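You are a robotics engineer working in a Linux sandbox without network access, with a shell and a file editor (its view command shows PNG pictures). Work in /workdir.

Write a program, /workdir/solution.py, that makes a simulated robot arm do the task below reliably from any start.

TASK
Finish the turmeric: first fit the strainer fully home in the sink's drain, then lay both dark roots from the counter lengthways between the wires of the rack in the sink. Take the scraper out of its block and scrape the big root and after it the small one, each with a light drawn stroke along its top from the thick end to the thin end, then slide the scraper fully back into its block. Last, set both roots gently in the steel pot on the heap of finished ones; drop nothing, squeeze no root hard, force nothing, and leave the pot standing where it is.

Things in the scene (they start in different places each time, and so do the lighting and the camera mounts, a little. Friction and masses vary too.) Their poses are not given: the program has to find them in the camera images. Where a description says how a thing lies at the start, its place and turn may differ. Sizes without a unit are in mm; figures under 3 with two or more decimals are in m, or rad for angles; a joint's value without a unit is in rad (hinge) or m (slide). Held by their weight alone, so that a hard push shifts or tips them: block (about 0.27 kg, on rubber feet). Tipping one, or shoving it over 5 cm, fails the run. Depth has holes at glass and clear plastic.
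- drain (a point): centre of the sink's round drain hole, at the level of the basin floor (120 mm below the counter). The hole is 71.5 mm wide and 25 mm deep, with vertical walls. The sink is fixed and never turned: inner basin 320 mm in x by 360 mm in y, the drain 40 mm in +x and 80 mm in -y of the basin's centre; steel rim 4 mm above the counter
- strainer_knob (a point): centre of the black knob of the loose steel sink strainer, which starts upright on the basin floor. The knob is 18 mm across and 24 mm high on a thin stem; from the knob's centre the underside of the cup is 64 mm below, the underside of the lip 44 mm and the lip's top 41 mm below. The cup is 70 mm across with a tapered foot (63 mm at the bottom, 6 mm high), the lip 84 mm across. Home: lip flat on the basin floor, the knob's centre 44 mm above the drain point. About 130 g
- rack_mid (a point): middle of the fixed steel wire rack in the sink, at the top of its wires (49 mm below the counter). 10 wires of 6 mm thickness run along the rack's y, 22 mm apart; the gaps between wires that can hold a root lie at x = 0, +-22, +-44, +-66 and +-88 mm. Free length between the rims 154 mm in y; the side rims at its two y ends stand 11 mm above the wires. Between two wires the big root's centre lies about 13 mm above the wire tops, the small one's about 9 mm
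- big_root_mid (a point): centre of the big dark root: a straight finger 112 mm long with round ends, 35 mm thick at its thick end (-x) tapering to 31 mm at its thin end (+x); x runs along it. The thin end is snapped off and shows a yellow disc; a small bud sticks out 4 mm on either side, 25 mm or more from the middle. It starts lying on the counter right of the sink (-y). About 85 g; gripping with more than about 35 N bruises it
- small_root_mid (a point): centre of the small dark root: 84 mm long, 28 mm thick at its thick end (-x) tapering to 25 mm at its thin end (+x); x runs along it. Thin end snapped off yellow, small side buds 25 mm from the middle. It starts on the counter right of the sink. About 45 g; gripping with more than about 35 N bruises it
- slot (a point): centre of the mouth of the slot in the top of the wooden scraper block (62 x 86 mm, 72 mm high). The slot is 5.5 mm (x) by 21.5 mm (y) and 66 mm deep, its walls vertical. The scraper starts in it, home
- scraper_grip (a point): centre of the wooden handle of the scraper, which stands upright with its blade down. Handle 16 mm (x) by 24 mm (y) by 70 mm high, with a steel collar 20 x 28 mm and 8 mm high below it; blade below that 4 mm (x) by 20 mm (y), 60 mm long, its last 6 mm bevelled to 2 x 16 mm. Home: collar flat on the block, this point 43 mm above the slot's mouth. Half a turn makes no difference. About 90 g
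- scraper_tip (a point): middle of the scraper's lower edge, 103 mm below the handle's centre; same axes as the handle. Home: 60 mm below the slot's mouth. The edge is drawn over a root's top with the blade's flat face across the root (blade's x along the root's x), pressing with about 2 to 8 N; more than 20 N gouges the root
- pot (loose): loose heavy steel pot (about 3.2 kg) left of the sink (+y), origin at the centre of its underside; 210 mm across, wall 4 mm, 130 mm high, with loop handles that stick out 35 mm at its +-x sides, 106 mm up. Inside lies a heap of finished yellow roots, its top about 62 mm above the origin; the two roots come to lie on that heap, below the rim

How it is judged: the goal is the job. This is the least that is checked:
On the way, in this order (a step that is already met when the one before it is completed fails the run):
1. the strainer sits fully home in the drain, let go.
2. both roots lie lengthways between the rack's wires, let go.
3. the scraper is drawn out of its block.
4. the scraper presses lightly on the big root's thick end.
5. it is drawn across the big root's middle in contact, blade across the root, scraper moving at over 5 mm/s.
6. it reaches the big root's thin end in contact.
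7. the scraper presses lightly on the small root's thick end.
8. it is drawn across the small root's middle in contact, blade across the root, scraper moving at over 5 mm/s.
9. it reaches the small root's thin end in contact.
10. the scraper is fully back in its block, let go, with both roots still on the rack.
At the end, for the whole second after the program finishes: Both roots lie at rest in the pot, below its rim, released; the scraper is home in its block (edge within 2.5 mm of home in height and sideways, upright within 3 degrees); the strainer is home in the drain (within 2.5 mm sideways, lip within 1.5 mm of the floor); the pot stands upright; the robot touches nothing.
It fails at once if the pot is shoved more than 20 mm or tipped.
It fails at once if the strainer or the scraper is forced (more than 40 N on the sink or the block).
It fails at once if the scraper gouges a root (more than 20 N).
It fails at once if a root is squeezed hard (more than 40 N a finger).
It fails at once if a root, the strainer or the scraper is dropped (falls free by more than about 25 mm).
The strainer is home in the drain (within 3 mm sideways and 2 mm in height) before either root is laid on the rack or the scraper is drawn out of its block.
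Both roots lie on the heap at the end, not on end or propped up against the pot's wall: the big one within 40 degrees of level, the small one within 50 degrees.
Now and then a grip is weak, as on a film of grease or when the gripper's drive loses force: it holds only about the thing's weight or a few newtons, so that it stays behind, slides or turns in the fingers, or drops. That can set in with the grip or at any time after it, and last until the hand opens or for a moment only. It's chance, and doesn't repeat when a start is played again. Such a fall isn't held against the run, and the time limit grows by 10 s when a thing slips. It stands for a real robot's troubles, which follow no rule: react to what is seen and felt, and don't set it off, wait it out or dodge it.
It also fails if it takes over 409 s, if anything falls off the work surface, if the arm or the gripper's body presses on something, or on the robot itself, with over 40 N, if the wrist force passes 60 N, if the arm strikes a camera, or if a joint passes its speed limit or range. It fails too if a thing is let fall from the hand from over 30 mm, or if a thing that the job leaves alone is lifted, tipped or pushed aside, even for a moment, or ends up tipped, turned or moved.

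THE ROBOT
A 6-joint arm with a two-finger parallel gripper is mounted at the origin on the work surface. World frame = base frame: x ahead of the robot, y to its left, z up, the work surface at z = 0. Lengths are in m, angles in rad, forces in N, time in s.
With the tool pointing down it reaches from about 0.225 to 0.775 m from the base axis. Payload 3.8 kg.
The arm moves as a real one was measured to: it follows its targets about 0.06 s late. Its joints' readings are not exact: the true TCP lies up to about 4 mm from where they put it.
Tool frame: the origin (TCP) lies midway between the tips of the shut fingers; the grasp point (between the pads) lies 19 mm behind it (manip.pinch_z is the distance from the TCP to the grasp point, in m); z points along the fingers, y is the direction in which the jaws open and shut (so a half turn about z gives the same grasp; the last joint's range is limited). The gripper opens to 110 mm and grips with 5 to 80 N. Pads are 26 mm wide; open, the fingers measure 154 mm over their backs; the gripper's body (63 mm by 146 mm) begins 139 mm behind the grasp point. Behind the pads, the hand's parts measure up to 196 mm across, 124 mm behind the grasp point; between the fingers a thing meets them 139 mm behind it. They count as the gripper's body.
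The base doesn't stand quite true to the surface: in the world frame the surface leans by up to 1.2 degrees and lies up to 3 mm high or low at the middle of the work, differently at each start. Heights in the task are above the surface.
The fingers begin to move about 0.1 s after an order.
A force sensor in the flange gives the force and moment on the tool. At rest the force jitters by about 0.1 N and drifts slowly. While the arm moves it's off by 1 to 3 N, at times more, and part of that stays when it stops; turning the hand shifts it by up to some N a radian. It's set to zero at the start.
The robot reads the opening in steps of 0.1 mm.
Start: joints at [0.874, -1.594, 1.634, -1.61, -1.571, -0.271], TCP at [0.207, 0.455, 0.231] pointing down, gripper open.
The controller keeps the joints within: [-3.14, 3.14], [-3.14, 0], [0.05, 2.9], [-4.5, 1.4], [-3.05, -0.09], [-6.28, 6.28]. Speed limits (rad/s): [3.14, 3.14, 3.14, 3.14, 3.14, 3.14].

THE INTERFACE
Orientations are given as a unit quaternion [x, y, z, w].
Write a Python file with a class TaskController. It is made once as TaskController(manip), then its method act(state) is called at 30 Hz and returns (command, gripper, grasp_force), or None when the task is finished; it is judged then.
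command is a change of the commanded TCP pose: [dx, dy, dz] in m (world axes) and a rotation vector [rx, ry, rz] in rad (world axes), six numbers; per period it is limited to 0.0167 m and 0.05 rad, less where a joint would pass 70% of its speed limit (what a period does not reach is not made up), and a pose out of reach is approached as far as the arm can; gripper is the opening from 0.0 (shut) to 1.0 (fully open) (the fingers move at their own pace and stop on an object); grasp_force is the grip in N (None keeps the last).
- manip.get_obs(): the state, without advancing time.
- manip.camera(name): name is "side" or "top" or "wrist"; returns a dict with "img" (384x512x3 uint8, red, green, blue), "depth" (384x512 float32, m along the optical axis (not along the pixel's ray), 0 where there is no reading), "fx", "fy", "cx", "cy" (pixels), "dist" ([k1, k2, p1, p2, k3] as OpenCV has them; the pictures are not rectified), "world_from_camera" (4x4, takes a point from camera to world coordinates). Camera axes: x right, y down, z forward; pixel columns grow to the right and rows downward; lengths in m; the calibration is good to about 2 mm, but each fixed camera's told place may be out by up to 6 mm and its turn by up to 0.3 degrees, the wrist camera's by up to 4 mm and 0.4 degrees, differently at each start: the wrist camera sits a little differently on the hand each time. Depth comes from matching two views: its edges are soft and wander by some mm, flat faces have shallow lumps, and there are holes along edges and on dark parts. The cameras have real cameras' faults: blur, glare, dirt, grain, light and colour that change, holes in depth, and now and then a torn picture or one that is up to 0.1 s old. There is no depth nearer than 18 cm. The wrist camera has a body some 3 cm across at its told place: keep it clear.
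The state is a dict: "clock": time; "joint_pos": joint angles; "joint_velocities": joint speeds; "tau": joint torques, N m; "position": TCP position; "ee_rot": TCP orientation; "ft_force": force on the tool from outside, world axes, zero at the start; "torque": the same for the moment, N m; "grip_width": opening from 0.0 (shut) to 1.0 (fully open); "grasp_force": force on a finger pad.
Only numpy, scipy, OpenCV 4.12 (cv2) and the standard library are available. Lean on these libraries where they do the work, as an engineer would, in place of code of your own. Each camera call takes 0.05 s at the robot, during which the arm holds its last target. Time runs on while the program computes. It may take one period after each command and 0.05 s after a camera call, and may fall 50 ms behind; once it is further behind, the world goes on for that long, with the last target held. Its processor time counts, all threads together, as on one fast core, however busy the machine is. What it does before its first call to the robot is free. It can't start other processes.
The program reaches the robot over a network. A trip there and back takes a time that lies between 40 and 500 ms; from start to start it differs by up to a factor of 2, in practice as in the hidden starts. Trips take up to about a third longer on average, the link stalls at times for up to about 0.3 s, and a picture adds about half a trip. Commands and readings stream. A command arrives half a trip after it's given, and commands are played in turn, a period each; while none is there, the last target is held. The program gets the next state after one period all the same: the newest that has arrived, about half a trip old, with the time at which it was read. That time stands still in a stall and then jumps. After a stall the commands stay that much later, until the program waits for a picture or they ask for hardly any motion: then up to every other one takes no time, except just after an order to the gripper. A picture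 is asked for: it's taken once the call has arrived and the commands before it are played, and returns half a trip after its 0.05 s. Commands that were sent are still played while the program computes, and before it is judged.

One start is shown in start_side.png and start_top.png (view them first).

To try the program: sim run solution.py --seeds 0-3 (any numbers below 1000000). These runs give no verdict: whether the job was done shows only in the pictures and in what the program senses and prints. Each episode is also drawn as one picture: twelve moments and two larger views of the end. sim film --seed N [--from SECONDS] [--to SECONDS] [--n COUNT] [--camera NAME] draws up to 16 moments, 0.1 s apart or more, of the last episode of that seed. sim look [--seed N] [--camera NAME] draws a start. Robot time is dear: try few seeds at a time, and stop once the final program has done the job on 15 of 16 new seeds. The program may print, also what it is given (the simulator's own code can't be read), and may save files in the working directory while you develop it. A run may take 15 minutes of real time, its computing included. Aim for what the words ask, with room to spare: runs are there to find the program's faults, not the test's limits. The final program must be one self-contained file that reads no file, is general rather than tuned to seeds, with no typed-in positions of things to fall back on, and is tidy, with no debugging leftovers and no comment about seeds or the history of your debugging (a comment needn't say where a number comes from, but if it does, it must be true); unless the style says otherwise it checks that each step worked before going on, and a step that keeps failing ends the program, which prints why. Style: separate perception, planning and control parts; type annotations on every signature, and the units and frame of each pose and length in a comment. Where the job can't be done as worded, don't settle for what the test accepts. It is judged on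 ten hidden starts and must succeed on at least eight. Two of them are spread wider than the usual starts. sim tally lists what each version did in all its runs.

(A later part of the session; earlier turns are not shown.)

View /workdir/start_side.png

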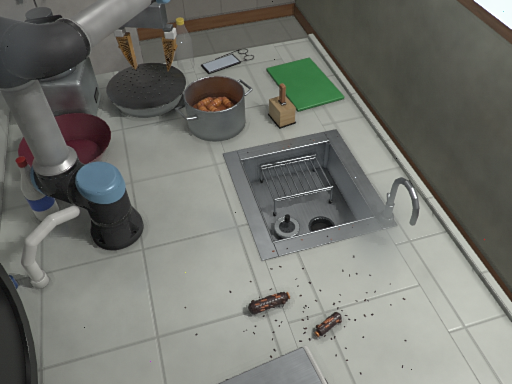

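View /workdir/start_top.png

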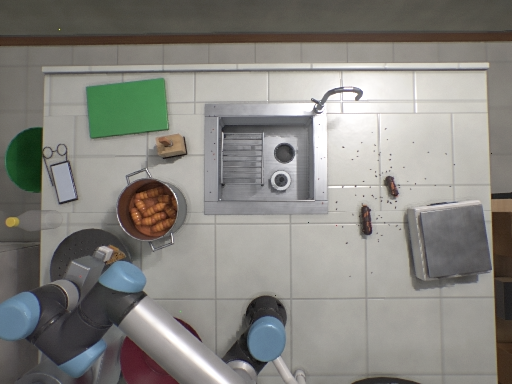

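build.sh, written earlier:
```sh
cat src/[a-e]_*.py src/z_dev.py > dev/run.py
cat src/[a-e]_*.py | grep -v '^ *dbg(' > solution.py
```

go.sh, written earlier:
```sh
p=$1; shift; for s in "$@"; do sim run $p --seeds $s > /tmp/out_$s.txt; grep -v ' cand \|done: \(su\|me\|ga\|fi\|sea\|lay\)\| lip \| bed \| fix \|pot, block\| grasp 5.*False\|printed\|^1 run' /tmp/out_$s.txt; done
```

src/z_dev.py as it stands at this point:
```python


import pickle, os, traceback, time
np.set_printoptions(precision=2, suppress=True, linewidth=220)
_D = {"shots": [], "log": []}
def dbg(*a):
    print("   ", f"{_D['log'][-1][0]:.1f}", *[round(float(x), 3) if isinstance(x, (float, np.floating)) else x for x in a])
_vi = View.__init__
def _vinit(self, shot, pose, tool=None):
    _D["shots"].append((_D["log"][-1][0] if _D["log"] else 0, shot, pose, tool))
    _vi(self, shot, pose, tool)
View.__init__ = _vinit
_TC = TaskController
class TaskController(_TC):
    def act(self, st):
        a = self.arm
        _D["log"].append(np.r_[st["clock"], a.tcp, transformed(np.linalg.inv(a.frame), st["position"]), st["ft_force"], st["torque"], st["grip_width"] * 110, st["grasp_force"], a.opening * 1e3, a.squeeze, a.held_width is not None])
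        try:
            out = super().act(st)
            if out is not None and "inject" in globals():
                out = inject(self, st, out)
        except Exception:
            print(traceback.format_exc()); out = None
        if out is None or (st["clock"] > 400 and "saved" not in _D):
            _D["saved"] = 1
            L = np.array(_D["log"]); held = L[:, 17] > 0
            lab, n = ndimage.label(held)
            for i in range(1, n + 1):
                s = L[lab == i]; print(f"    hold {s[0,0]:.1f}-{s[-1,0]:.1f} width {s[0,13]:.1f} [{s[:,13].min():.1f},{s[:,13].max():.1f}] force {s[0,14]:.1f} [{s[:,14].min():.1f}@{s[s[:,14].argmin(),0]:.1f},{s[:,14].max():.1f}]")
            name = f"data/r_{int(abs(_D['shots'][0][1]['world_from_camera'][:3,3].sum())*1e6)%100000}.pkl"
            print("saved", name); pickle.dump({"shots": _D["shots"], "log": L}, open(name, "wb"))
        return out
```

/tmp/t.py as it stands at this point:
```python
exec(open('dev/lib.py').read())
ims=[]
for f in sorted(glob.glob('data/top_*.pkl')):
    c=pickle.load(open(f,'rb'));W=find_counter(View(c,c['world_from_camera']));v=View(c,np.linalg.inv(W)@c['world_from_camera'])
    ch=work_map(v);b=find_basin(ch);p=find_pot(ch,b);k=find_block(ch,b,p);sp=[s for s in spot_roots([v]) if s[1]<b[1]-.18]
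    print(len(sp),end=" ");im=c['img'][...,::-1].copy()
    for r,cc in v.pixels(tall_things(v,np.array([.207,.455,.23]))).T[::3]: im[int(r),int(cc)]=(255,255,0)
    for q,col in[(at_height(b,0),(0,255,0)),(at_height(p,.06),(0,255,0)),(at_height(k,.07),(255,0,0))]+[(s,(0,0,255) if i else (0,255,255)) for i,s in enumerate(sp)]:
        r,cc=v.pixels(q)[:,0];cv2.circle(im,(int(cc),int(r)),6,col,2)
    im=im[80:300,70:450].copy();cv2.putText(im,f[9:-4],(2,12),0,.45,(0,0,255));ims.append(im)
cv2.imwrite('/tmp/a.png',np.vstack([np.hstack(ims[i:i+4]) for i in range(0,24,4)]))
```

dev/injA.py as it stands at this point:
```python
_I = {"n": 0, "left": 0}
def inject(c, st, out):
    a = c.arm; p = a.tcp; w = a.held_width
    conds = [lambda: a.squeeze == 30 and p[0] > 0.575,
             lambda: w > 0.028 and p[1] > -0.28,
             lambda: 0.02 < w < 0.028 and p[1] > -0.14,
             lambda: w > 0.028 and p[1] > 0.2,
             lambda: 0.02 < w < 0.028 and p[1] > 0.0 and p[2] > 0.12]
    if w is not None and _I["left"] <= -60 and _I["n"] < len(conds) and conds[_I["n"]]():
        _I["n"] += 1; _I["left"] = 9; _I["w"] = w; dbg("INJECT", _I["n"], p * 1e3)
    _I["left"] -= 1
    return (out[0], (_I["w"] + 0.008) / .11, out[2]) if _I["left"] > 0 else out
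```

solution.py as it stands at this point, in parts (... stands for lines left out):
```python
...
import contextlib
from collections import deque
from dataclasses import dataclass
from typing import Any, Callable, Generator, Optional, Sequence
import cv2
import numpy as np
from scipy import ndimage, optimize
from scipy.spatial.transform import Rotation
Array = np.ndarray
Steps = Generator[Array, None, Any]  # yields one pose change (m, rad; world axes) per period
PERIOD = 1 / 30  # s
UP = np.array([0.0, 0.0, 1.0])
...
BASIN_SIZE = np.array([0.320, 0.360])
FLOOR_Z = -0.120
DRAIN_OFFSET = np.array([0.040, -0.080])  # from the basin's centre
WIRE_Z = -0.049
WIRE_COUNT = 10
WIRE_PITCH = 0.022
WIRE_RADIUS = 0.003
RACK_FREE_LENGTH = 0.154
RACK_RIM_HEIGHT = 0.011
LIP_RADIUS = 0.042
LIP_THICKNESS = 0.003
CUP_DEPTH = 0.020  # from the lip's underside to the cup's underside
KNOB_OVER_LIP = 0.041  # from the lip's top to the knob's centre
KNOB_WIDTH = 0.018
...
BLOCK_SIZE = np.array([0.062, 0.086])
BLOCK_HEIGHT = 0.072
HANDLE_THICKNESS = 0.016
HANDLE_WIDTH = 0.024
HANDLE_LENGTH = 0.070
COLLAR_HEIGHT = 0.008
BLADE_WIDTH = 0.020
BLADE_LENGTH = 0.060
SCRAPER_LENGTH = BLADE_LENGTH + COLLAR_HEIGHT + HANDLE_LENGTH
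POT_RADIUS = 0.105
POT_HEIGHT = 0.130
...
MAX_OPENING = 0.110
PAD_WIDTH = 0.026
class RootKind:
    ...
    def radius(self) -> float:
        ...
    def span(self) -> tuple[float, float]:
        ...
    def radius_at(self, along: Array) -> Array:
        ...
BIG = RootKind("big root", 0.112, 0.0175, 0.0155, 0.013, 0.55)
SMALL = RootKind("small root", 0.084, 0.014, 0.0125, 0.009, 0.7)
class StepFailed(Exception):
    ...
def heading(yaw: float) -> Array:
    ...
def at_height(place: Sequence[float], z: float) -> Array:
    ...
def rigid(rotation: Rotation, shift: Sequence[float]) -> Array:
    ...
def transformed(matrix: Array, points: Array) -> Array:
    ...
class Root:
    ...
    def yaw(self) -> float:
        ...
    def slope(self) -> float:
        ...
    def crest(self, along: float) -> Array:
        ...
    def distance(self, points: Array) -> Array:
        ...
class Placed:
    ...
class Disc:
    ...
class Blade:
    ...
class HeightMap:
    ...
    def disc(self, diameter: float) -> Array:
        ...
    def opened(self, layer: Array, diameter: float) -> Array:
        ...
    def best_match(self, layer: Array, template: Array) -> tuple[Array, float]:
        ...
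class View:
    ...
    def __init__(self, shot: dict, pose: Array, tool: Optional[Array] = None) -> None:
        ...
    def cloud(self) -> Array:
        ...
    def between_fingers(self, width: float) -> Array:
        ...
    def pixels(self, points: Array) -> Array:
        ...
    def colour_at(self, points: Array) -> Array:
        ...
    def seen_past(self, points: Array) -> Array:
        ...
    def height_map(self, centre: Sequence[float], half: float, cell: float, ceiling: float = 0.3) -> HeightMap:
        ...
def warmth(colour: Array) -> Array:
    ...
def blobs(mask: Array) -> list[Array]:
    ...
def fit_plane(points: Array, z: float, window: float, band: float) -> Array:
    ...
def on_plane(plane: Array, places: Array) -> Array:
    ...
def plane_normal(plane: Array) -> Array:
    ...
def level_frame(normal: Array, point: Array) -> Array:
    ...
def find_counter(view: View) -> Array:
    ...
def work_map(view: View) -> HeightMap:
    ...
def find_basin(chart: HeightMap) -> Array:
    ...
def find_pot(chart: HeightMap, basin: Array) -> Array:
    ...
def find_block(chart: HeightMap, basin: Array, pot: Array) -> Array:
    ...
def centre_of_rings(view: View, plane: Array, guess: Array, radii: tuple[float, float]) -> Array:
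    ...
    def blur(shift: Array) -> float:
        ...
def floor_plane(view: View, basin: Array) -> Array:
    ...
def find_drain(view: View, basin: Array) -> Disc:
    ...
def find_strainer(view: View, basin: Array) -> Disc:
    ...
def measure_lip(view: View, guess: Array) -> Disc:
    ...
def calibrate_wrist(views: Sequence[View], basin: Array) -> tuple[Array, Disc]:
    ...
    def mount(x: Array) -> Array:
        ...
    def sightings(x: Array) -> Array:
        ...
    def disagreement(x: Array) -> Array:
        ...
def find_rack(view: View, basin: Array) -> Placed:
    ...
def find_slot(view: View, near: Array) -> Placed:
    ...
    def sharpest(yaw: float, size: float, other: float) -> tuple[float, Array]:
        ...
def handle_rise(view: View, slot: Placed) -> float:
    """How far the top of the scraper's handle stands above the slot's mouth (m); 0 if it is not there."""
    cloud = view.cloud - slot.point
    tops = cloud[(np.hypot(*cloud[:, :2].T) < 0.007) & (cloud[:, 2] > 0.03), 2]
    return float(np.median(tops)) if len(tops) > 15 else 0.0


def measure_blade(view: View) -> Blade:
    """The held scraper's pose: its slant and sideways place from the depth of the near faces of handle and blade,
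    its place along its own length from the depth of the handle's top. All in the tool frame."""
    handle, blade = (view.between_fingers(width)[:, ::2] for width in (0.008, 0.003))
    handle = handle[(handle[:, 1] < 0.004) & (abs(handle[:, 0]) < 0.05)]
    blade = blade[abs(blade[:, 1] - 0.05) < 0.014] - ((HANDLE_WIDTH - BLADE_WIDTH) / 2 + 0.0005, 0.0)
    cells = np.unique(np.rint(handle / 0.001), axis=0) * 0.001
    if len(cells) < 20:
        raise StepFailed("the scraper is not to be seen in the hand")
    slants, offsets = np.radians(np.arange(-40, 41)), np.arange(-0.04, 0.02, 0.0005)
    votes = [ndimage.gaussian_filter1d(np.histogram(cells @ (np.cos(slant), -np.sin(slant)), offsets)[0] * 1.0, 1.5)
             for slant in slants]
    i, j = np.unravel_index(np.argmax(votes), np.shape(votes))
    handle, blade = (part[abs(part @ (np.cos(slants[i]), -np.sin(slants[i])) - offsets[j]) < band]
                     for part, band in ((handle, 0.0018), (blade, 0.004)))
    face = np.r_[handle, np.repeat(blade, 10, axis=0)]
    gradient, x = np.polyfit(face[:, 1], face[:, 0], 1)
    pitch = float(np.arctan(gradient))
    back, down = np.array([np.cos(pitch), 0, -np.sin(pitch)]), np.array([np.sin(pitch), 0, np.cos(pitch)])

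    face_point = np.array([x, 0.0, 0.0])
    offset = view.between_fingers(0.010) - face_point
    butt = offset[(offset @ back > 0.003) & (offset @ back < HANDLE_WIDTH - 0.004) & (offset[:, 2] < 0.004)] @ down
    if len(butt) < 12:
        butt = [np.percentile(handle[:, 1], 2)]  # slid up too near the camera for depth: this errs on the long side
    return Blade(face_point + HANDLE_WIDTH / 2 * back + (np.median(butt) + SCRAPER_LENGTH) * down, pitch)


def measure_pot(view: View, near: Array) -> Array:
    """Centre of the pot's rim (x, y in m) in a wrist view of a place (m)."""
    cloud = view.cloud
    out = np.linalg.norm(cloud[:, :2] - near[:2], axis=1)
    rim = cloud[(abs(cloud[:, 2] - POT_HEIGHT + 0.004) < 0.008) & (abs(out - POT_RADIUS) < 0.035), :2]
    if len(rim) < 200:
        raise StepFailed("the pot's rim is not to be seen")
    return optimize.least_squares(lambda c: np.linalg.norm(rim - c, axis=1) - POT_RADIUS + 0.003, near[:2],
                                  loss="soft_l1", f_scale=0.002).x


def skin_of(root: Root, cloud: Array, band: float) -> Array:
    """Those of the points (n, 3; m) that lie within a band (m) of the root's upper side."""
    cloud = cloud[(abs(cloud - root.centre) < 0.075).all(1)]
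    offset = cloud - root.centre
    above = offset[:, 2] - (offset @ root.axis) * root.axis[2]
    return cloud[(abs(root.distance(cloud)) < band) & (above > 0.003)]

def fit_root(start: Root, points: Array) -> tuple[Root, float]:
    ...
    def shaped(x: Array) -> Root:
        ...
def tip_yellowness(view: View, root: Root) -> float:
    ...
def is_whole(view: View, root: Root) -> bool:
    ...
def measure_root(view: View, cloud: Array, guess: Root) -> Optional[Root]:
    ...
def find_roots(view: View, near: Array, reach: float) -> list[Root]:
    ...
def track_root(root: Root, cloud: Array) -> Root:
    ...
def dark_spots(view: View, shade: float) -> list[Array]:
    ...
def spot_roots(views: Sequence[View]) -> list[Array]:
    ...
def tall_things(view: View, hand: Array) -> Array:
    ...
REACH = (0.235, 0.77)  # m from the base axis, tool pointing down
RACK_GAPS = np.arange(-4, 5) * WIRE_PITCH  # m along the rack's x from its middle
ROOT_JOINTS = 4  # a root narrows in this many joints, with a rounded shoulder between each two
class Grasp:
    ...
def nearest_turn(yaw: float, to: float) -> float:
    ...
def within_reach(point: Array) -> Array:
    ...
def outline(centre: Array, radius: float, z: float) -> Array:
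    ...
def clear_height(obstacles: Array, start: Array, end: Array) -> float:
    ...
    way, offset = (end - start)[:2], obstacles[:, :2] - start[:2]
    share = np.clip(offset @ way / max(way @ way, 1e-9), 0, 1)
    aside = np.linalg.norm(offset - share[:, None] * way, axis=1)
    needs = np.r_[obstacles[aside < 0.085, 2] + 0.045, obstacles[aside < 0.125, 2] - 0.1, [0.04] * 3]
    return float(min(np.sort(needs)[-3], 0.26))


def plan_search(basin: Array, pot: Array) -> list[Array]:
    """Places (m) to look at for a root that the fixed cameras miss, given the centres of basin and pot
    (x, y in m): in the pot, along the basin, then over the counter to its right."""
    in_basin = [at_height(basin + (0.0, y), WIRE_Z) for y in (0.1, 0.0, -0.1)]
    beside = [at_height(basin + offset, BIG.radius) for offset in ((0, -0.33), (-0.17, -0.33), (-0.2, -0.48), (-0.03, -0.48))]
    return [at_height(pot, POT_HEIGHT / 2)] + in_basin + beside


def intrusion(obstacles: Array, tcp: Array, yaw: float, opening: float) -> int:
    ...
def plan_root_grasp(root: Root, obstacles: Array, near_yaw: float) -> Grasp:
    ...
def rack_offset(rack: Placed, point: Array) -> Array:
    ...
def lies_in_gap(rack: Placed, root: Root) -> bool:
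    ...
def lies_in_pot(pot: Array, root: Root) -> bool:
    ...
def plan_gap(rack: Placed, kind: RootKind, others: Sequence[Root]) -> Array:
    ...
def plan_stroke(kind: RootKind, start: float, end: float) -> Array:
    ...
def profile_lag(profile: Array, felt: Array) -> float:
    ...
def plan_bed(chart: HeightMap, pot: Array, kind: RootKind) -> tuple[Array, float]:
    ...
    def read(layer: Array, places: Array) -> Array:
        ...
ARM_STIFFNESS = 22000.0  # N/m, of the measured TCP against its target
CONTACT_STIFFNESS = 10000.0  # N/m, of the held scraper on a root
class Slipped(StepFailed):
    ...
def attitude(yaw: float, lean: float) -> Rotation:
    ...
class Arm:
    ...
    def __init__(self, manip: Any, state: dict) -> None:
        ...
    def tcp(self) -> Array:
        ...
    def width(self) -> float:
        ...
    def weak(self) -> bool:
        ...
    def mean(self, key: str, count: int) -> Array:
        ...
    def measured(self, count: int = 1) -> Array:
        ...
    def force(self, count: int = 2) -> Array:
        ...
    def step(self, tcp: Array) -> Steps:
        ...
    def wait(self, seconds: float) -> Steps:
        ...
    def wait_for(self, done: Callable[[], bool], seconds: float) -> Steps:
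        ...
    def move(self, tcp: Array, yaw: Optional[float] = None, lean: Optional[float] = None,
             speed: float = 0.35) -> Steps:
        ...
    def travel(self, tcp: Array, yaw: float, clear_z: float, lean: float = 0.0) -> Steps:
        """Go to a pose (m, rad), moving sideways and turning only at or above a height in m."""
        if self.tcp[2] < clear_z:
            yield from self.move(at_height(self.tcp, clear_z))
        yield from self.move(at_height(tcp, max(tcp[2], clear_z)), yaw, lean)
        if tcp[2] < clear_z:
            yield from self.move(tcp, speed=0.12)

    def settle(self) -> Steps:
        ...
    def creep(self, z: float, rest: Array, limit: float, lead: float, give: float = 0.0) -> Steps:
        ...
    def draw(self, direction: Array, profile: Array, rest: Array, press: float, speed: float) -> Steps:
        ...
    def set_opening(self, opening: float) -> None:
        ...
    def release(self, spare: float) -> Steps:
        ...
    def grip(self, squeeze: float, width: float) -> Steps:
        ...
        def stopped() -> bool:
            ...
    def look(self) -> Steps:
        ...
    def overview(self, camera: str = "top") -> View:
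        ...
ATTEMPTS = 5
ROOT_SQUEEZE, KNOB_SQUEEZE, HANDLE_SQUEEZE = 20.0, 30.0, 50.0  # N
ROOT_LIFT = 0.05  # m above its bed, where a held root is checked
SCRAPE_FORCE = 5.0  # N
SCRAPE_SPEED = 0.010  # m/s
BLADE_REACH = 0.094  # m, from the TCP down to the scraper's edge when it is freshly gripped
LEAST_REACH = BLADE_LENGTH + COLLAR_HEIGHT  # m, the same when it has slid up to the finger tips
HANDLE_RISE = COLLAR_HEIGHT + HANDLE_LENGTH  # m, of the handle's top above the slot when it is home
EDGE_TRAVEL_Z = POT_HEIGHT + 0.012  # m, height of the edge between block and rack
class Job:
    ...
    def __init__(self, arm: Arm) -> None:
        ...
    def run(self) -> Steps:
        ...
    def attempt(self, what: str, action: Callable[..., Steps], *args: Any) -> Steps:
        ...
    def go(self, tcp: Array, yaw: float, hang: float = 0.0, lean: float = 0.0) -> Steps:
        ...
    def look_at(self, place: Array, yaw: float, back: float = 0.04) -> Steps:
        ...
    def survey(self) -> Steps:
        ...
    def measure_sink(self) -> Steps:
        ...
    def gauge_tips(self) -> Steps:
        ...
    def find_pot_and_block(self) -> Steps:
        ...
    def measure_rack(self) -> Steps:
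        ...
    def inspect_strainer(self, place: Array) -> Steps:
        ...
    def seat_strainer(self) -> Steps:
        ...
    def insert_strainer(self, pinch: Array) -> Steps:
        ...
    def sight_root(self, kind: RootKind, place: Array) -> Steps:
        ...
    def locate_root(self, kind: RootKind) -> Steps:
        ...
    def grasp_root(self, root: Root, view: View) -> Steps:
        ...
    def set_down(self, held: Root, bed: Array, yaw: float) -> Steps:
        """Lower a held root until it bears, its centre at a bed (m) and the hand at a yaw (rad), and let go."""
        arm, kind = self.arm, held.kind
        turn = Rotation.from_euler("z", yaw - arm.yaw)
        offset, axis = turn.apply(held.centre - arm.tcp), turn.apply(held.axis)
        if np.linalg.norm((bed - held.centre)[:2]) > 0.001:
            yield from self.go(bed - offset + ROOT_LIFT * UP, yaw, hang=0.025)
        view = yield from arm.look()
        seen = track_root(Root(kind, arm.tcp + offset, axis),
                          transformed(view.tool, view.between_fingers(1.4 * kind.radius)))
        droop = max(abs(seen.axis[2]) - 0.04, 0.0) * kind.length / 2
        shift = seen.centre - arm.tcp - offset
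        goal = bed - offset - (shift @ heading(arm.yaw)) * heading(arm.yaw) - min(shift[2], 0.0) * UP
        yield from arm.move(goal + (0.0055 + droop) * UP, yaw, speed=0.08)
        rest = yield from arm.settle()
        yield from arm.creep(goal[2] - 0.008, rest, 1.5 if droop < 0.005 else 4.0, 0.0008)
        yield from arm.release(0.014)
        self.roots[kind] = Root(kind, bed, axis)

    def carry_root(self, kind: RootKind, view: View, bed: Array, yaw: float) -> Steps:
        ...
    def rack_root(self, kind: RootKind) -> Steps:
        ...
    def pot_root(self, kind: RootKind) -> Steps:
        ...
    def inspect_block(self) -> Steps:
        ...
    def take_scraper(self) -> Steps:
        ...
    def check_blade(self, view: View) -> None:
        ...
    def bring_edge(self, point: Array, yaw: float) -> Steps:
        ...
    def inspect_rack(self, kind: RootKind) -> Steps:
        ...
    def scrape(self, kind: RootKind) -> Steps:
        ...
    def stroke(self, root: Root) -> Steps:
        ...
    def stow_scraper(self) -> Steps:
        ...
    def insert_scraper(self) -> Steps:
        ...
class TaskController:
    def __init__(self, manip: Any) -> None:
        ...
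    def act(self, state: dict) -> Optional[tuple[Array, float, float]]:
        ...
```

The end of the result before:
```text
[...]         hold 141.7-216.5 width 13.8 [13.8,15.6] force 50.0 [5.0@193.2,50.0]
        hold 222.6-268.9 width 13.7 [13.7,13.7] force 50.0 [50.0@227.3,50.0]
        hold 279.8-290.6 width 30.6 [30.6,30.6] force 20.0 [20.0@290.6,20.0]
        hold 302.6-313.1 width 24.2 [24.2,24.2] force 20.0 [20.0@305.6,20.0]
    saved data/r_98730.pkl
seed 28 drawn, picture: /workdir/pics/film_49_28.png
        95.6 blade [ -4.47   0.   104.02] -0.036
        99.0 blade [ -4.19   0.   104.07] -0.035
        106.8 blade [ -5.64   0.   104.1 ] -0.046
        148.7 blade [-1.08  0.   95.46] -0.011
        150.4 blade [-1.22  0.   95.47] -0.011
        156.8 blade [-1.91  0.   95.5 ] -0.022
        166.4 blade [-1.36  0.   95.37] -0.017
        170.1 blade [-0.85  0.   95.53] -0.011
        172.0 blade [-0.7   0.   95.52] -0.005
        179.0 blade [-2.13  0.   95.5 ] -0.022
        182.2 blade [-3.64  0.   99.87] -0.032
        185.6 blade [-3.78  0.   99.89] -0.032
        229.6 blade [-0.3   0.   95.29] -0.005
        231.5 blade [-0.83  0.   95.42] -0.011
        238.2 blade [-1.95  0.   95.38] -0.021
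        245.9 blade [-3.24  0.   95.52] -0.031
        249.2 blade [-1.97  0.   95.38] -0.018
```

```bash
cd /workdir; sim film --seed 10 --from 96.4 --to 104 --n 12 --camera wrist
```

View /workdir/pics/film_48_10.png

```text
picture: /workdir/pics/part_0_10.png
```

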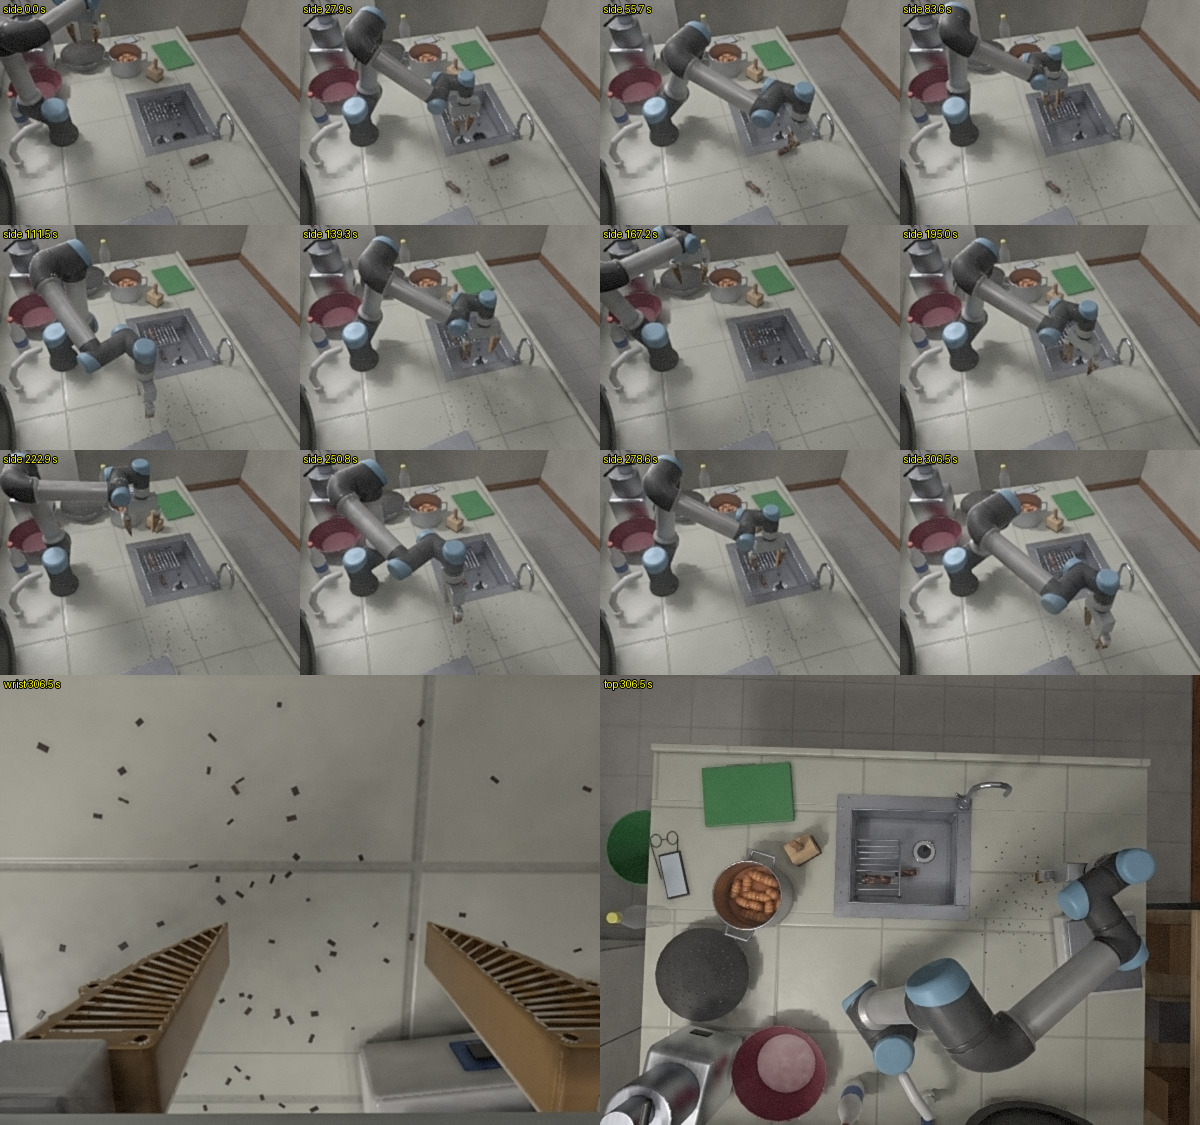

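```bash
cd /workdir; cat > /tmp/e.py <<'EOF'
exec(open('dev/ed.py').read())
sub(C,'def plan_search(','''def plan_detour(basin: Array, start: Array, bed: Array) -> list[Array]:
    """Places (x, y in m) to pass on the way from a start right of the basin to a bed (m), so that a root
    is carried over the counter and not over the open basin, where it could fall under the rack."""
    near_x, right_y = basin - BASIN_SIZE / 2
    if start[1] > right_y:
        return []
    corners = [np.array([near_x - 0.09, min(start[1], right_y - 0.07)])] if start[0] > near_x - 0.05 else []
    return corners + [np.array([near_x - 0.09, min(bed[1], basin[1] + BASIN_SIZE[1] / 4)])]


def plan_search(''')
sub(E,'''            yield from self.go(bed - offset + ROOT_LIFT * UP, yaw, hang=0.025)
''','''            for place in plan_detour(self.basin, arm.tcp, bed):
                yield from self.go(within_reach(at_height(place, 0.065)), yaw, hang=0.025)
            yield from self.go(bed - offset + ROOT_LIFT * UP, yaw, hang=0.025)
''')
sub(B,'((HANDLE_WIDTH - BLADE_WIDTH) / 2 + 0.0005, 0.0)','((HANDLE_WIDTH - BLADE_WIDTH) / 2, 0.0)')
sub(D,'''        if self.tcp[2] < clear_z:''','''        if self.tcp[2] < clear_z - 0.001:''')
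sub(D,'''        yield from self.move(at_height(tcp, max(tcp[2], clear_z)), yaw, lean)
        if tcp[2] < clear_z:
            yield from self.move(tcp, speed=0.12)
''','''        if tcp[2] < clear_z - 0.001:
            yield from self.move(at_height(tcp, clear_z), yaw, lean)
            yield from self.move(tcp, speed=0.12)
        else:
            yield from self.move(tcp, yaw, lean)
''')
sub('src/z_dev.py','"shots": _D["shots"], "log"','"shots": _D["shots"][-36:], "log"')
EOF
python3 /tmp/e.py; sh build.sh; rm data/r_25630.pkl data/r_98730.pkl; cat > dev/injC.py <<'E'
def _run(self):
    arm=self.arm
    for f in (self.survey,self.measure_sink,self.gauge_tips,self.find_pot_and_block,self.take_scraper): yield from self.attempt(f.__name__,f)
    yaw=nearest_turn(self.slot.yaw,np.pi/2)
    for a,b in [(0,0),(1.3,0),(-1.3,0),(2.3,0),(-2.3,0),(0,1.3),(0,-1.3),(3.5,0),(0,2.4)]:
        m=self.slot.point+(a*heading(yaw)+b*heading(yaw+np.pi/2))/1e3
        yield from self.bring_edge(m+.002*UP,yaw); z=arm.tcp[2]-.002
        rest=yield from arm.settle(); t0=arm.mean('torque',6)
        hit=yield from arm.creep(z-.009,rest,4.,.001)
        R=np.array([heading(yaw),heading(yaw+np.pi/2),UP])
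        dbg('try',a,b,hit,(z-arm.tcp[2])*1e3,R@(arm.force()-rest),R@(arm.mean('torque',2)-t0))
        yield from arm.move(at_height(arm.tcp,z+.004),speed=.05)
Job.run=_run
E
cat dev/run.py dev/injC.py > dev/runC.py; sim run dev/runC.py --seeds 28 | grep 'try\|peaks\|fail\|Err'
```

```text
  peaks (forces smoothed over 0.04 s; joint_speed as a share of its limit): {'wrist_N': 7.16, 'joint_speed': 0.41}
        39.6 try 0 0 False 9.0 [0.35 0.14 0.16] [ 0.    0.01 -0.01]
        45.5 try 1.3 0 False 9.0 [-0.48  0.16  0.44] [-0.    0.37 -0.01]
        51.5 try -1.3 0 False 9.0 [ 1.15 -0.19  1.16] [ 0.01 -0.54  0.01]
        57.6 try 2.3 0 False 9.0 [-1.31  0.35  0.95] [ 0.01  0.62 -0.01]
        64.2 try -2.3 0 False 9.0 [1.41 0.23 0.96] [-0.01 -0.52  0.01]
        70.3 try 0 1.3 False 9.0 [-0.84 -1.08  0.71] [-0.42  0.28 -0.01]
        76.2 try 0 -1.3 False 9.0 [-0.46  0.67  0.53] [0.49 0.15 0.  ]
        79.3 try 3.5 0 True 1.331 [-0.2   0.7   4.24] [0.29 0.11 0.  ]
        81.8 try 0 2.4 True 0.463 [-0.66  0.86  4.78] [0.42 0.16 0.  ]
```

```bash
cd /workdir; cat > /tmp/e.py <<'EOF'
exec(open('dev/ed.py').read())
between(B,'def measure_blade','def measure_pot','''def measure_blade(view: View) -> Blade:
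    """The held scraper's pose: its slant and sideways place from the depth of the near faces of handle and blade,
    its place along its own length from the depth of the handle's top. Points here are (x, z) in m, tool frame."""
    wide, narrow = (view.between_fingers(width)[:, ::2] for width in (0.009, 0.003))
    handle = wide[(wide[:, 1] < 0.004) & (abs(wide[:, 0]) < 0.05)]
    cells = np.unique(np.rint(handle / 0.001), axis=0) * 0.001
    if len(cells) < 20:
        raise StepFailed("the scraper is not to be seen in the hand")

    def axes(slant: float) -> Array:
        """Columns: across the handle away from the camera, and down along it."""
        return np.array([[np.cos(slant), np.sin(slant)], [-np.sin(slant), np.cos(slant)]])

    slants, offsets = np.radians(np.arange(-40, 41)), np.arange(-0.04, 0.02, 0.0005)
    votes = [ndimage.gaussian_filter1d(np.histogram(cells @ axes(slant)[:, 0], offsets)[0] * 1.0, 1.5)
             for slant in slants]
    i, j = np.unravel_index(np.argmax(votes), np.shape(votes))
    pitch, face = slants[i], offsets[j]
    for _ in range(3):
        across, along = (handle @ axes(pitch) - (face, 0.0)).T
        on_top = along[(across > 0.003) & (across < HANDLE_WIDTH - 0.004)]
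        # Slid up, the top is too near the camera for depth; the highest point seen then errs on the long side.
        top = np.median(on_top) if len(on_top) > 12 else np.percentile(along, 2)
        parts = []
        for points, inset, band, begin, end, weight in (
                (wide, 0.0, 0.002, 0.004, HANDLE_LENGTH - 0.015, 1),
                (narrow, (HANDLE_WIDTH - BLADE_WIDTH) / 2, 0.004, SCRAPER_LENGTH - 0.045, SCRAPER_LENGTH - 0.02, 8)):
            points = points - inset * axes(pitch)[:, 0]
            across, along = (points @ axes(pitch) - (face, top)).T
            parts += [points[(abs(across) < band) & (along > begin) & (along < end)]] * weight
        line = np.vstack(parts)
        if len(line) < 20:
            raise StepFailed("the scraper's side is not to be seen in the hand")
        gradient, x = np.polyfit(line[:, 1], line[:, 0], 1)
        pitch = float(np.arctan(gradient))
        face = x * np.cos(pitch)
    x, z = axes(pitch) @ (face + HANDLE_WIDTH / 2, top + SCRAPER_LENGTH)
    return Blade(np.array([x, 0.0, z]), pitch)


''')
EOF
python3 /tmp/e.py; sh build.sh; python3 -c "
exec(open('dev/lib.py').read())
for n in (2712,5609,83742,11182,20663,25681):
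  S,L=load(n);o=[]
  for s in S:
    l=L[abs(L[:,0]-s[0]).argmin()]
    if l[17] and l[16]==50: b=measure_blade(View(*s[1:]));o.append([b.edge[0]*1e3,b.edge[2]*1e3,b.pitch*1e3])
  print(np.round(np.array(o).T,1))
"
```

```text
[[ -4.2   1.7   0.3  -0.    1.8   0.3  -0.5   1.6   1.3   0.8]
 [ 94.   93.9  94.   94.   94.   94.   94.   94.1  93.9  93.9]
 [-42.8   8.1  -0.4  -4.3  12.4  -3.1  -8.2   8.8   5.1   4.4]]
[[ -3.9  -5.    1.3   1.    0.9   1.8   1.5   1.3   2.    1.9   0.9]
 [ 94.   94.   94.   94.2  94.   93.9  93.9  94.   93.9  94.   94. ]
 [-44.  -44.8   9.    4.9   2.4  10.7   8.6   9.5  14.1  12.2   3.6]]
[[ -4.3  -3.8   0.7   1.6   1.4   1.1   1.1   0.8   1.9   1.8   1.8   0. ]
 [ 94.   93.9  93.8  93.9  93.8  93.8  93.8  93.9  93.9  93.8  93.9  93.9]
 [-40.2 -34.7   3.7  10.8  10.1   5.3   7.    2.6  13.5  12.   12.   -4.7]]
[[ 0.1  1.   1.1  0.1  1.2  1.2  0.9  1.4  1.2  0.7]
 [95.2 95.  95.1 95.1 95.1 95.1 95.1 95.1 95.1 95.2]
 [ 1.8  8.5  9.   0.3 10.4 10.4  9.1 14.8 11.4  7.1]]
[[ 0.7  1.9  1.   0.4  1.7  1.2  1.3  1.   0.8  1.3]
 [93.7 93.6 93.6 93.6 93.6 93.7 93.6 93.6 93.7 93.6]
 [ 1.  10.   1.3 -3.4  8.7  6.4  3.9  4.   0.8  4.4]]
[[ 2.1  2.1  1.7  0.5  1.8  1.4  1.1  0.6  0.9  1.9]
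 [94.2 94.1 94.2 94.2 94.2 94.3 94.3 94.2 94.2 94.2]
 [12.9 14.4  9.  -3.1  9.8  8.   3.7 -0.3  0.1 12.2]]
```

```bash
cd /workdir; cat > /tmp/e.py <<'EOF'
exec(open('dev/ed.py').read())
sub(B,'(narrow, (HANDLE_WIDTH - BLADE_WIDTH) / 2, 0.004','(narrow, blade_inset, 0.004')
sub(B,'''    pitch, face = slants[i], offsets[j]
''','''    pitch, face = slants[i], offsets[j]
    blade_inset = (HANDLE_WIDTH - BLADE_WIDTH) / 2 + 0.0008  # soft depth puts the thin blade a little further back
''')
sub('dev/injA.py','lambda: 0.02 < w < 0.028 and p[1] > -0.14','lambda: 0.02 < w < 0.028 and p[1] > 0.05 and p[0] > 0.5')
sub('dev/injA.py','w > 0.028 and p[1] > -0.28','w > 0.028 and p[1] > -0.15')
sub('dev/injA.py','(_I["w"] + 0.008)','(_I["w"] + 0.014)')
sub('dev/injA.py','p[0] > 0.575','p[0] > 0.555')
EOF
python3 /tmp/e.py; sh build.sh; cat dev/run.py dev/injA.py > dev/runA.py; cat dev/run.py dev/injB.py > dev/runB.py; sh dev/go.sh dev/runA.py 13 | cut -c1-130;  sh dev/go.sh dev/runB.py 14 | cut -c1-130; grep blade /tmp/out_14.txt
```

```text
seed 13: ran (257.65 s, 5.15 s of it while the program computed)
  peaks (forces smoothed over 0.04 s; joint_speed as a share of its limit): {'wrist_N': 7.64, 'joint_speed': 0.43}
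        31.4 INJECT 1 [558.43 -54.59 -66.66]
        35.5 seated [ 0.    0.   18.07] -0.014 7.507
        39.4 rack [-65.66 165.67  70.55] 90.75
        48.7 INJECT 2 [ 328.26 -141.09   65.  ]
      49.4 s  failed to lay the big root on the rack: it slipped from the fingers
        66.8 set down -0.727 [-0.03 -1.17 -0.18] 0.0
        69.0 racked [-43.51   0.95  11.51]
        87.4 INJECT 3 [501.71 104.09  65.  ]
      88.2 s  failed to lay the small root on the rack: it slipped from the fingers
      99.5 s  done: see that the big root is still on the rack
        120.9 slid 1.029
        129.0 stroke 3.434 5.157 [4.2 4.1 3.8 4.4 4.6 4.1 4.3 5.  4.5 4.  4.4 4.1 4.5 4.1 4.1 4.6 3.7 4.1 4.  4.2 4.2 4.5 4.4 3.8 
     130.5 s  done: scrape the big root
        139.6 slid -0.612
        145.5 stroke 2.457 4.659 [4.  4.  3.8 3.7 4.4 3.3 3.1 4.3 4.3 4.2 3.6 3.6 3.9 3.5 3.9 4.5 3.8 3.5 3.7 3.6 4. ]
     147.0 s  done: scrape the small root
        150.6 slot moved [-0.02  0.37 -0.21] 0.005
        170.2 inserted 60.057 [-1.75  0.23  4.89]
     172.4 s  done: put the scraper back
        177.8 grasp 43.0 1.575 True
        194.9 INJECT 4 [464.2  202.42 200.  ]
     195.7 s  failed to set the big root in the pot: it slipped from the fingers
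        216.6 set down 0.459 [ 0.79  0.1  -0.06] 0.0
     220.3 s  done: set the big root in the pot
        229.9 INJECT 5 [552.93 119.72 120.92]
     230.6 s  failed to set the small root in the pot: it slipped from the fingers
        248.7 set down 2.689 [ 0.96 -0.68 -0.08] 1.419
     252.4 s  done: set the small root in the pot
     255.1 s  done: see that the big root still lies on the heap
        hold 30.5-35.5 width 13.9 [13.2,28.9] force 22.3 [0.0@31.8,29.7]
        hold 45.6-49.4 width 30.6 [18.8,44.5] force 19.9 [0.0@49.0,19.9]
        hold 58.2-66.8 width 30.6 [30.6,30.6] force 19.9 [19.9@60.6,19.9]
        hold 77.5-88.2 width 24.2 [10.9,38.1] force 20.0 [0.0@87.9,20.0]
        hold 106.3-170.2 width 13.7 [13.7,13.7] force 50.0 [50.0@110.9,50.0]
        hold 192.3-195.7 width 31.1 [13.6,45.0] force 20.0 [0.0@195.4,20.0]
        hold 207.5-216.6 width 30.7 [30.7,30.7] force 19.9 [19.8@216.6,19.9]
        hold 228.6-230.6 width 24.2 [15.4,38.1] force 20.0 [0.0@230.3,20.0]
        hold 239.1-248.7 width 24.2 [24.2,24.2] force 20.0 [20.0@242.0,20.0]
    saved data/r_25163.pkl
seed 13 drawn, picture: /workdir/pics/film_51_13.png
seed 14: stopped at 409.01 s: out of time (409.01 s, 8.5 s of it while the program computed)
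  peaks (forces smoothed over 0.04 s; joint_speed as a share of its limit): {'wrist_N': 8.25, 'joint_speed': 0.44}
        46.5 seated [ 0.49 -0.21 -0.23] 0.004 1.431
        50.6 rack [-18.26 172.71  70.78] 91.75
        70.2 set down -1.507 [ 0.02 -2.79 -0.29] 0.0
        72.4 racked [-42.42   0.82  10.8 ]
        91.8 set down -0.193 [ 0.86 -1.86 -0.24] 0.0
        94.1 racked [45.99  0.59  7.74]
      95.9 s  done: see that the big root is still on the rack
        107.7 INJECT slide
     110.3 s  failed to scrape the big root: the scraper is not held firmly
        113.7 slot moved [-0.31  0.07  0.02] 0.004
        146.9 inserted 61.913 [-1.62 -0.8   4.68]
        169.8 slid 0.338
        178.0 stroke 3.092 5.08 [4.3 4.2 4.1 4.  4.2 4.2 4.4 4.6 3.7 3.7 4.4 4.2 4.  4.2 4.2 4.3 3.2 4.3 5.1 3.9 4.  4.1 4.  3.6 4
     179.6 s  done: scrape the big root
        193.1 slid 0.351
        194.8 INJECT weak
        195.2 stroke 2.25 3.977 [3.7 3.9 3.7 3.7 4.  3.6]
     196.6 s  failed to scrape the small root: the edge did not bear lightly from end to end
        200.0 slot moved [-0.26  0.08  0.02] 0.009
        231.0 inserted 61.894 [-0.63 -0.46  4.72]
        254.8 slid 0.251
        261.0 stroke 2.614 4.131 [3.9 4.  3.7 3.6 3.5 3.3 2.6 4.  3.8 3.5 3.8 3.2 3.3 3.5 3.4 3.9 3.4 2.8 3.2 3.3 3.4 2.7]
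     262.6 s  done: scrape the small root
        266.0 slot moved [-0.24 -0.12  0.04] -0.004
        288.7 inserted 60.067 [-1.81 -0.94  4.07]
     291.1 s  done: put the scraper back
        311.9 set down -2.122 [-0.36 -0.37 -0.47] 0.0
     314.5 s  done: set the big root in the pot
        320.7 grasp 42.5 1.562 False
        335.4 set down -0.534 [ 0.74  0.23 -0.19] 0.262
     337.7 s  failed to set the small root in the pot: it is not seen lying level on the heap
     380.8 s  failed to set the small root in the pot: it is nowhere to be seen
        hold 32.2-46.5 width 14.9 [14.9,14.9] force 30.0 [30.0@37.0,30.0]
        hold 57.6-70.2 width 31.2 [31.2,31.2] force 20.0 [20.0@61.8,20.0]
        hold 80.4-91.8 width 24.6 [24.6,24.6] force 20.0 [20.0@82.8,20.0]
        hold 103.1-146.9 width 13.8 [13.8,16.5] force 50.0 [0.0@108.2,50.0]
        hold 153.3-231.0 width 13.8 [13.8,15.6] force 50.0 [4.7@195.2,50.0]
        hold 237.6-288.7 width 13.9 [13.8,13.9] force 50.0 [50.0@242.6,50.0]
        hold 300.4-311.9 width 31.0 [31.0,31.0] force 19.9 [19.9@311.7,19.9]
        hold 323.9-335.4 width 24.7 [24.7,24.7] force 20.0 [20.0@335.4,20.0]
    saved data/r_4627.pkl
seed 14 drawn, picture: /workdir/pics/film_52_14.png
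        110.3 blade [  1.06   0.   104.87] 0.011
        113.7 blade [  1.39   0.   104.92] 0.009
        160.4 blade [-0.2  0.  95.7] 0.003
        162.3 blade [-0.    0.   95.76] 0.004
        169.8 blade [-0.03  0.   95.82] 0.005
        179.6 blade [ 0.44  0.   95.73] 0.009
        183.4 blade [-0.57  0.   95.84] 0.001
        185.3 blade [-0.56  0.   95.84] -0.001
        193.1 blade [-0.39  0.   95.78] 0.001
        196.6 blade [-0.07  0.   95.91] 0.003
        200.0 blade [ 0.5  0.  95.8] 0.01
        244.8 blade [ 1.21  0.   95.81] 0.012
        246.9 blade [ 0.17  0.   95.87] 0.003
        254.8 blade [-0.1   0.   95.82] 0.001
        262.6 blade [-0.49  0.   95.85] -0.003
        266.0 blade [-0.41  0.   95.78] -0.002
```

```bash
cd /workdir; grep ' lip ' /tmp/out_13.txt; python3 -c "
exec(open('dev/lib.py').read())
S,L=load(4627);V=[View(*s[1:]) for s in S if s[3] is not None and s[3][1,3]>.3 and s[3][0,3]>.3]
for v in V: print(v.tool[:3,3],len(find_roots(v,v.tool[:3,3]+(0,.04,0),.14)))
sheet([(v,.03,.13) for v in V[:3]])
"
```

View /tmp/a.png

```text
        27.2 lip [-134.36   18.43   23.53] [   1.34    2.39 1000.  ] 20.434
        37.8 lip [ 0.18 -0.05  4.09] [ -3.5    2.82 999.99] 0.516
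cand big root [506.01 351.3   25.11] [0.9  0.43 0.02] 1.9190421958926314 0.4136470440434346
[0.47 0.39 0.21] 0
[0.48 0.41 0.11] 0
cand big root [475.66 407.99  71.86] [0.5  0.87 0.06] 0.7843951294020749 0.5980434247948301
[0.48 0.37 0.17] 1
cand big root [475.96 408.89  72.11] [0.48 0.87 0.05] 0.8017741626333639 0.5719828184296485
[0.47 0.38 0.21] 1
[0.43 0.43 0.11] 0
cand big root [475.78 409.14  71.53] [0.5  0.86 0.06] 0.7707444291465042 1.1917691281588323
[0.43 0.39 0.17] 1
cand big root [476.12 409.04  72.05] [0.49 0.87 0.06] 0.8236718650036923 0.7864283776075498
[0.47 0.38 0.2 ] 1
cand big root [475.15 408.35  71.56] [0.5  0.86 0.07] 0.8530284800923247 0.794103642288546
[0.43 0.39 0.17] 1
cand big root [475.25 408.11  71.7 ] [0.5  0.87 0.06] 0.8010013760232111 0.7930039775691795
[0.46 0.38 0.17] 1
cand big root [475.95 408.66  72.01] [0.49 0.87 0.06] 0.7779490809253314 0.6814174985101059
[0.46 0.38 0.2 ] 1
cand big root [475.31 408.22  71.53] [0.49 0.87 0.06] 0.8205088952618536 0.7218581775529401
[0.43 0.39 0.17] 1
```

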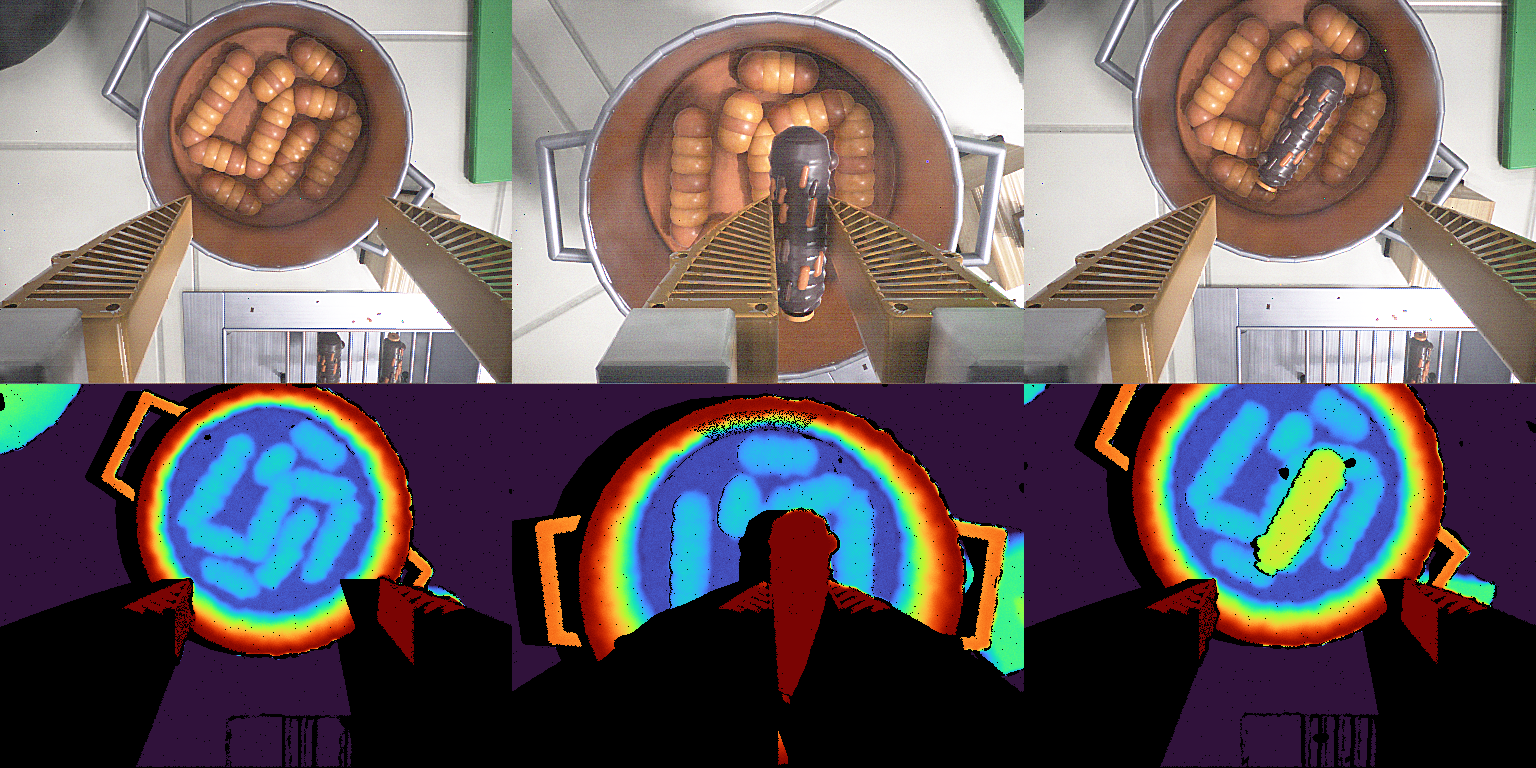

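```bash
cd /workdir; python3 -c "
exec(open('dev/lib.py').read())
S,L=load(4627);V=[View(*s[1:]) for s in S if s[3] is not None and s[3][1,3]>.3 and s[3][0,3]>.3]
w=is_whole
def is_whole(v,r):
    x=w(v,r);print(' try',r.kind.name,r.centre*1e3,r.axis,x);return x
dbg=lambda*a:0
find_roots(V[5],V[5].tool[:3,3]+(0,.04,0),.14)
sheet([(v,.03,.13) for v in V[4:7]])
" | uniq
```

View /tmp/a.png

```text
 try big root [475.78 409.14  71.53] [0.5  0.86 0.06] True
 try big root [435.68 435.3   52.23] [-0.28 -0.93 -0.25] False
 try small root [438.59 445.87  58.91] [-0.29 -0.92 -0.27] False
 try big root [435.7  434.92  52.18] [-0.28 -0.93 -0.25] False
 try small root [438.54 445.67  58.8 ] [-0.29 -0.92 -0.27] False
 try big root [364.04 470.41 114.44] [0.52 0.85 0.03] False
 try big root [555.1  434.02 111.38] [ 0.19 -0.98  0.02] False
 try small root [557.19 437.23 114.46] [ 0.21 -0.98  0.01] False
 try big root [560.93 401.99 110.4 ] [-0.07  1.    0.04] False
 try small root [561.74 415.91 113.53] [-0.06  1.    0.01] False
 try big root [443.34 458.39  58.89] [-0.37 -0.89 -0.25] False
 try small root [439.08 446.95  59.2 ] [-0.3  -0.92 -0.27] False
 try big root [400.11 509.33 113.31] [-0.79 -0.61  0.03] False
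 try small root [405.73 512.63 116.48] [0.87 0.49 0.01] False
 try big root [434.92 435.15  51.91] [-0.3  -0.92 -0.26] False
 try small root [438.38 445.25  58.72] [-0.29 -0.92 -0.27] False
```

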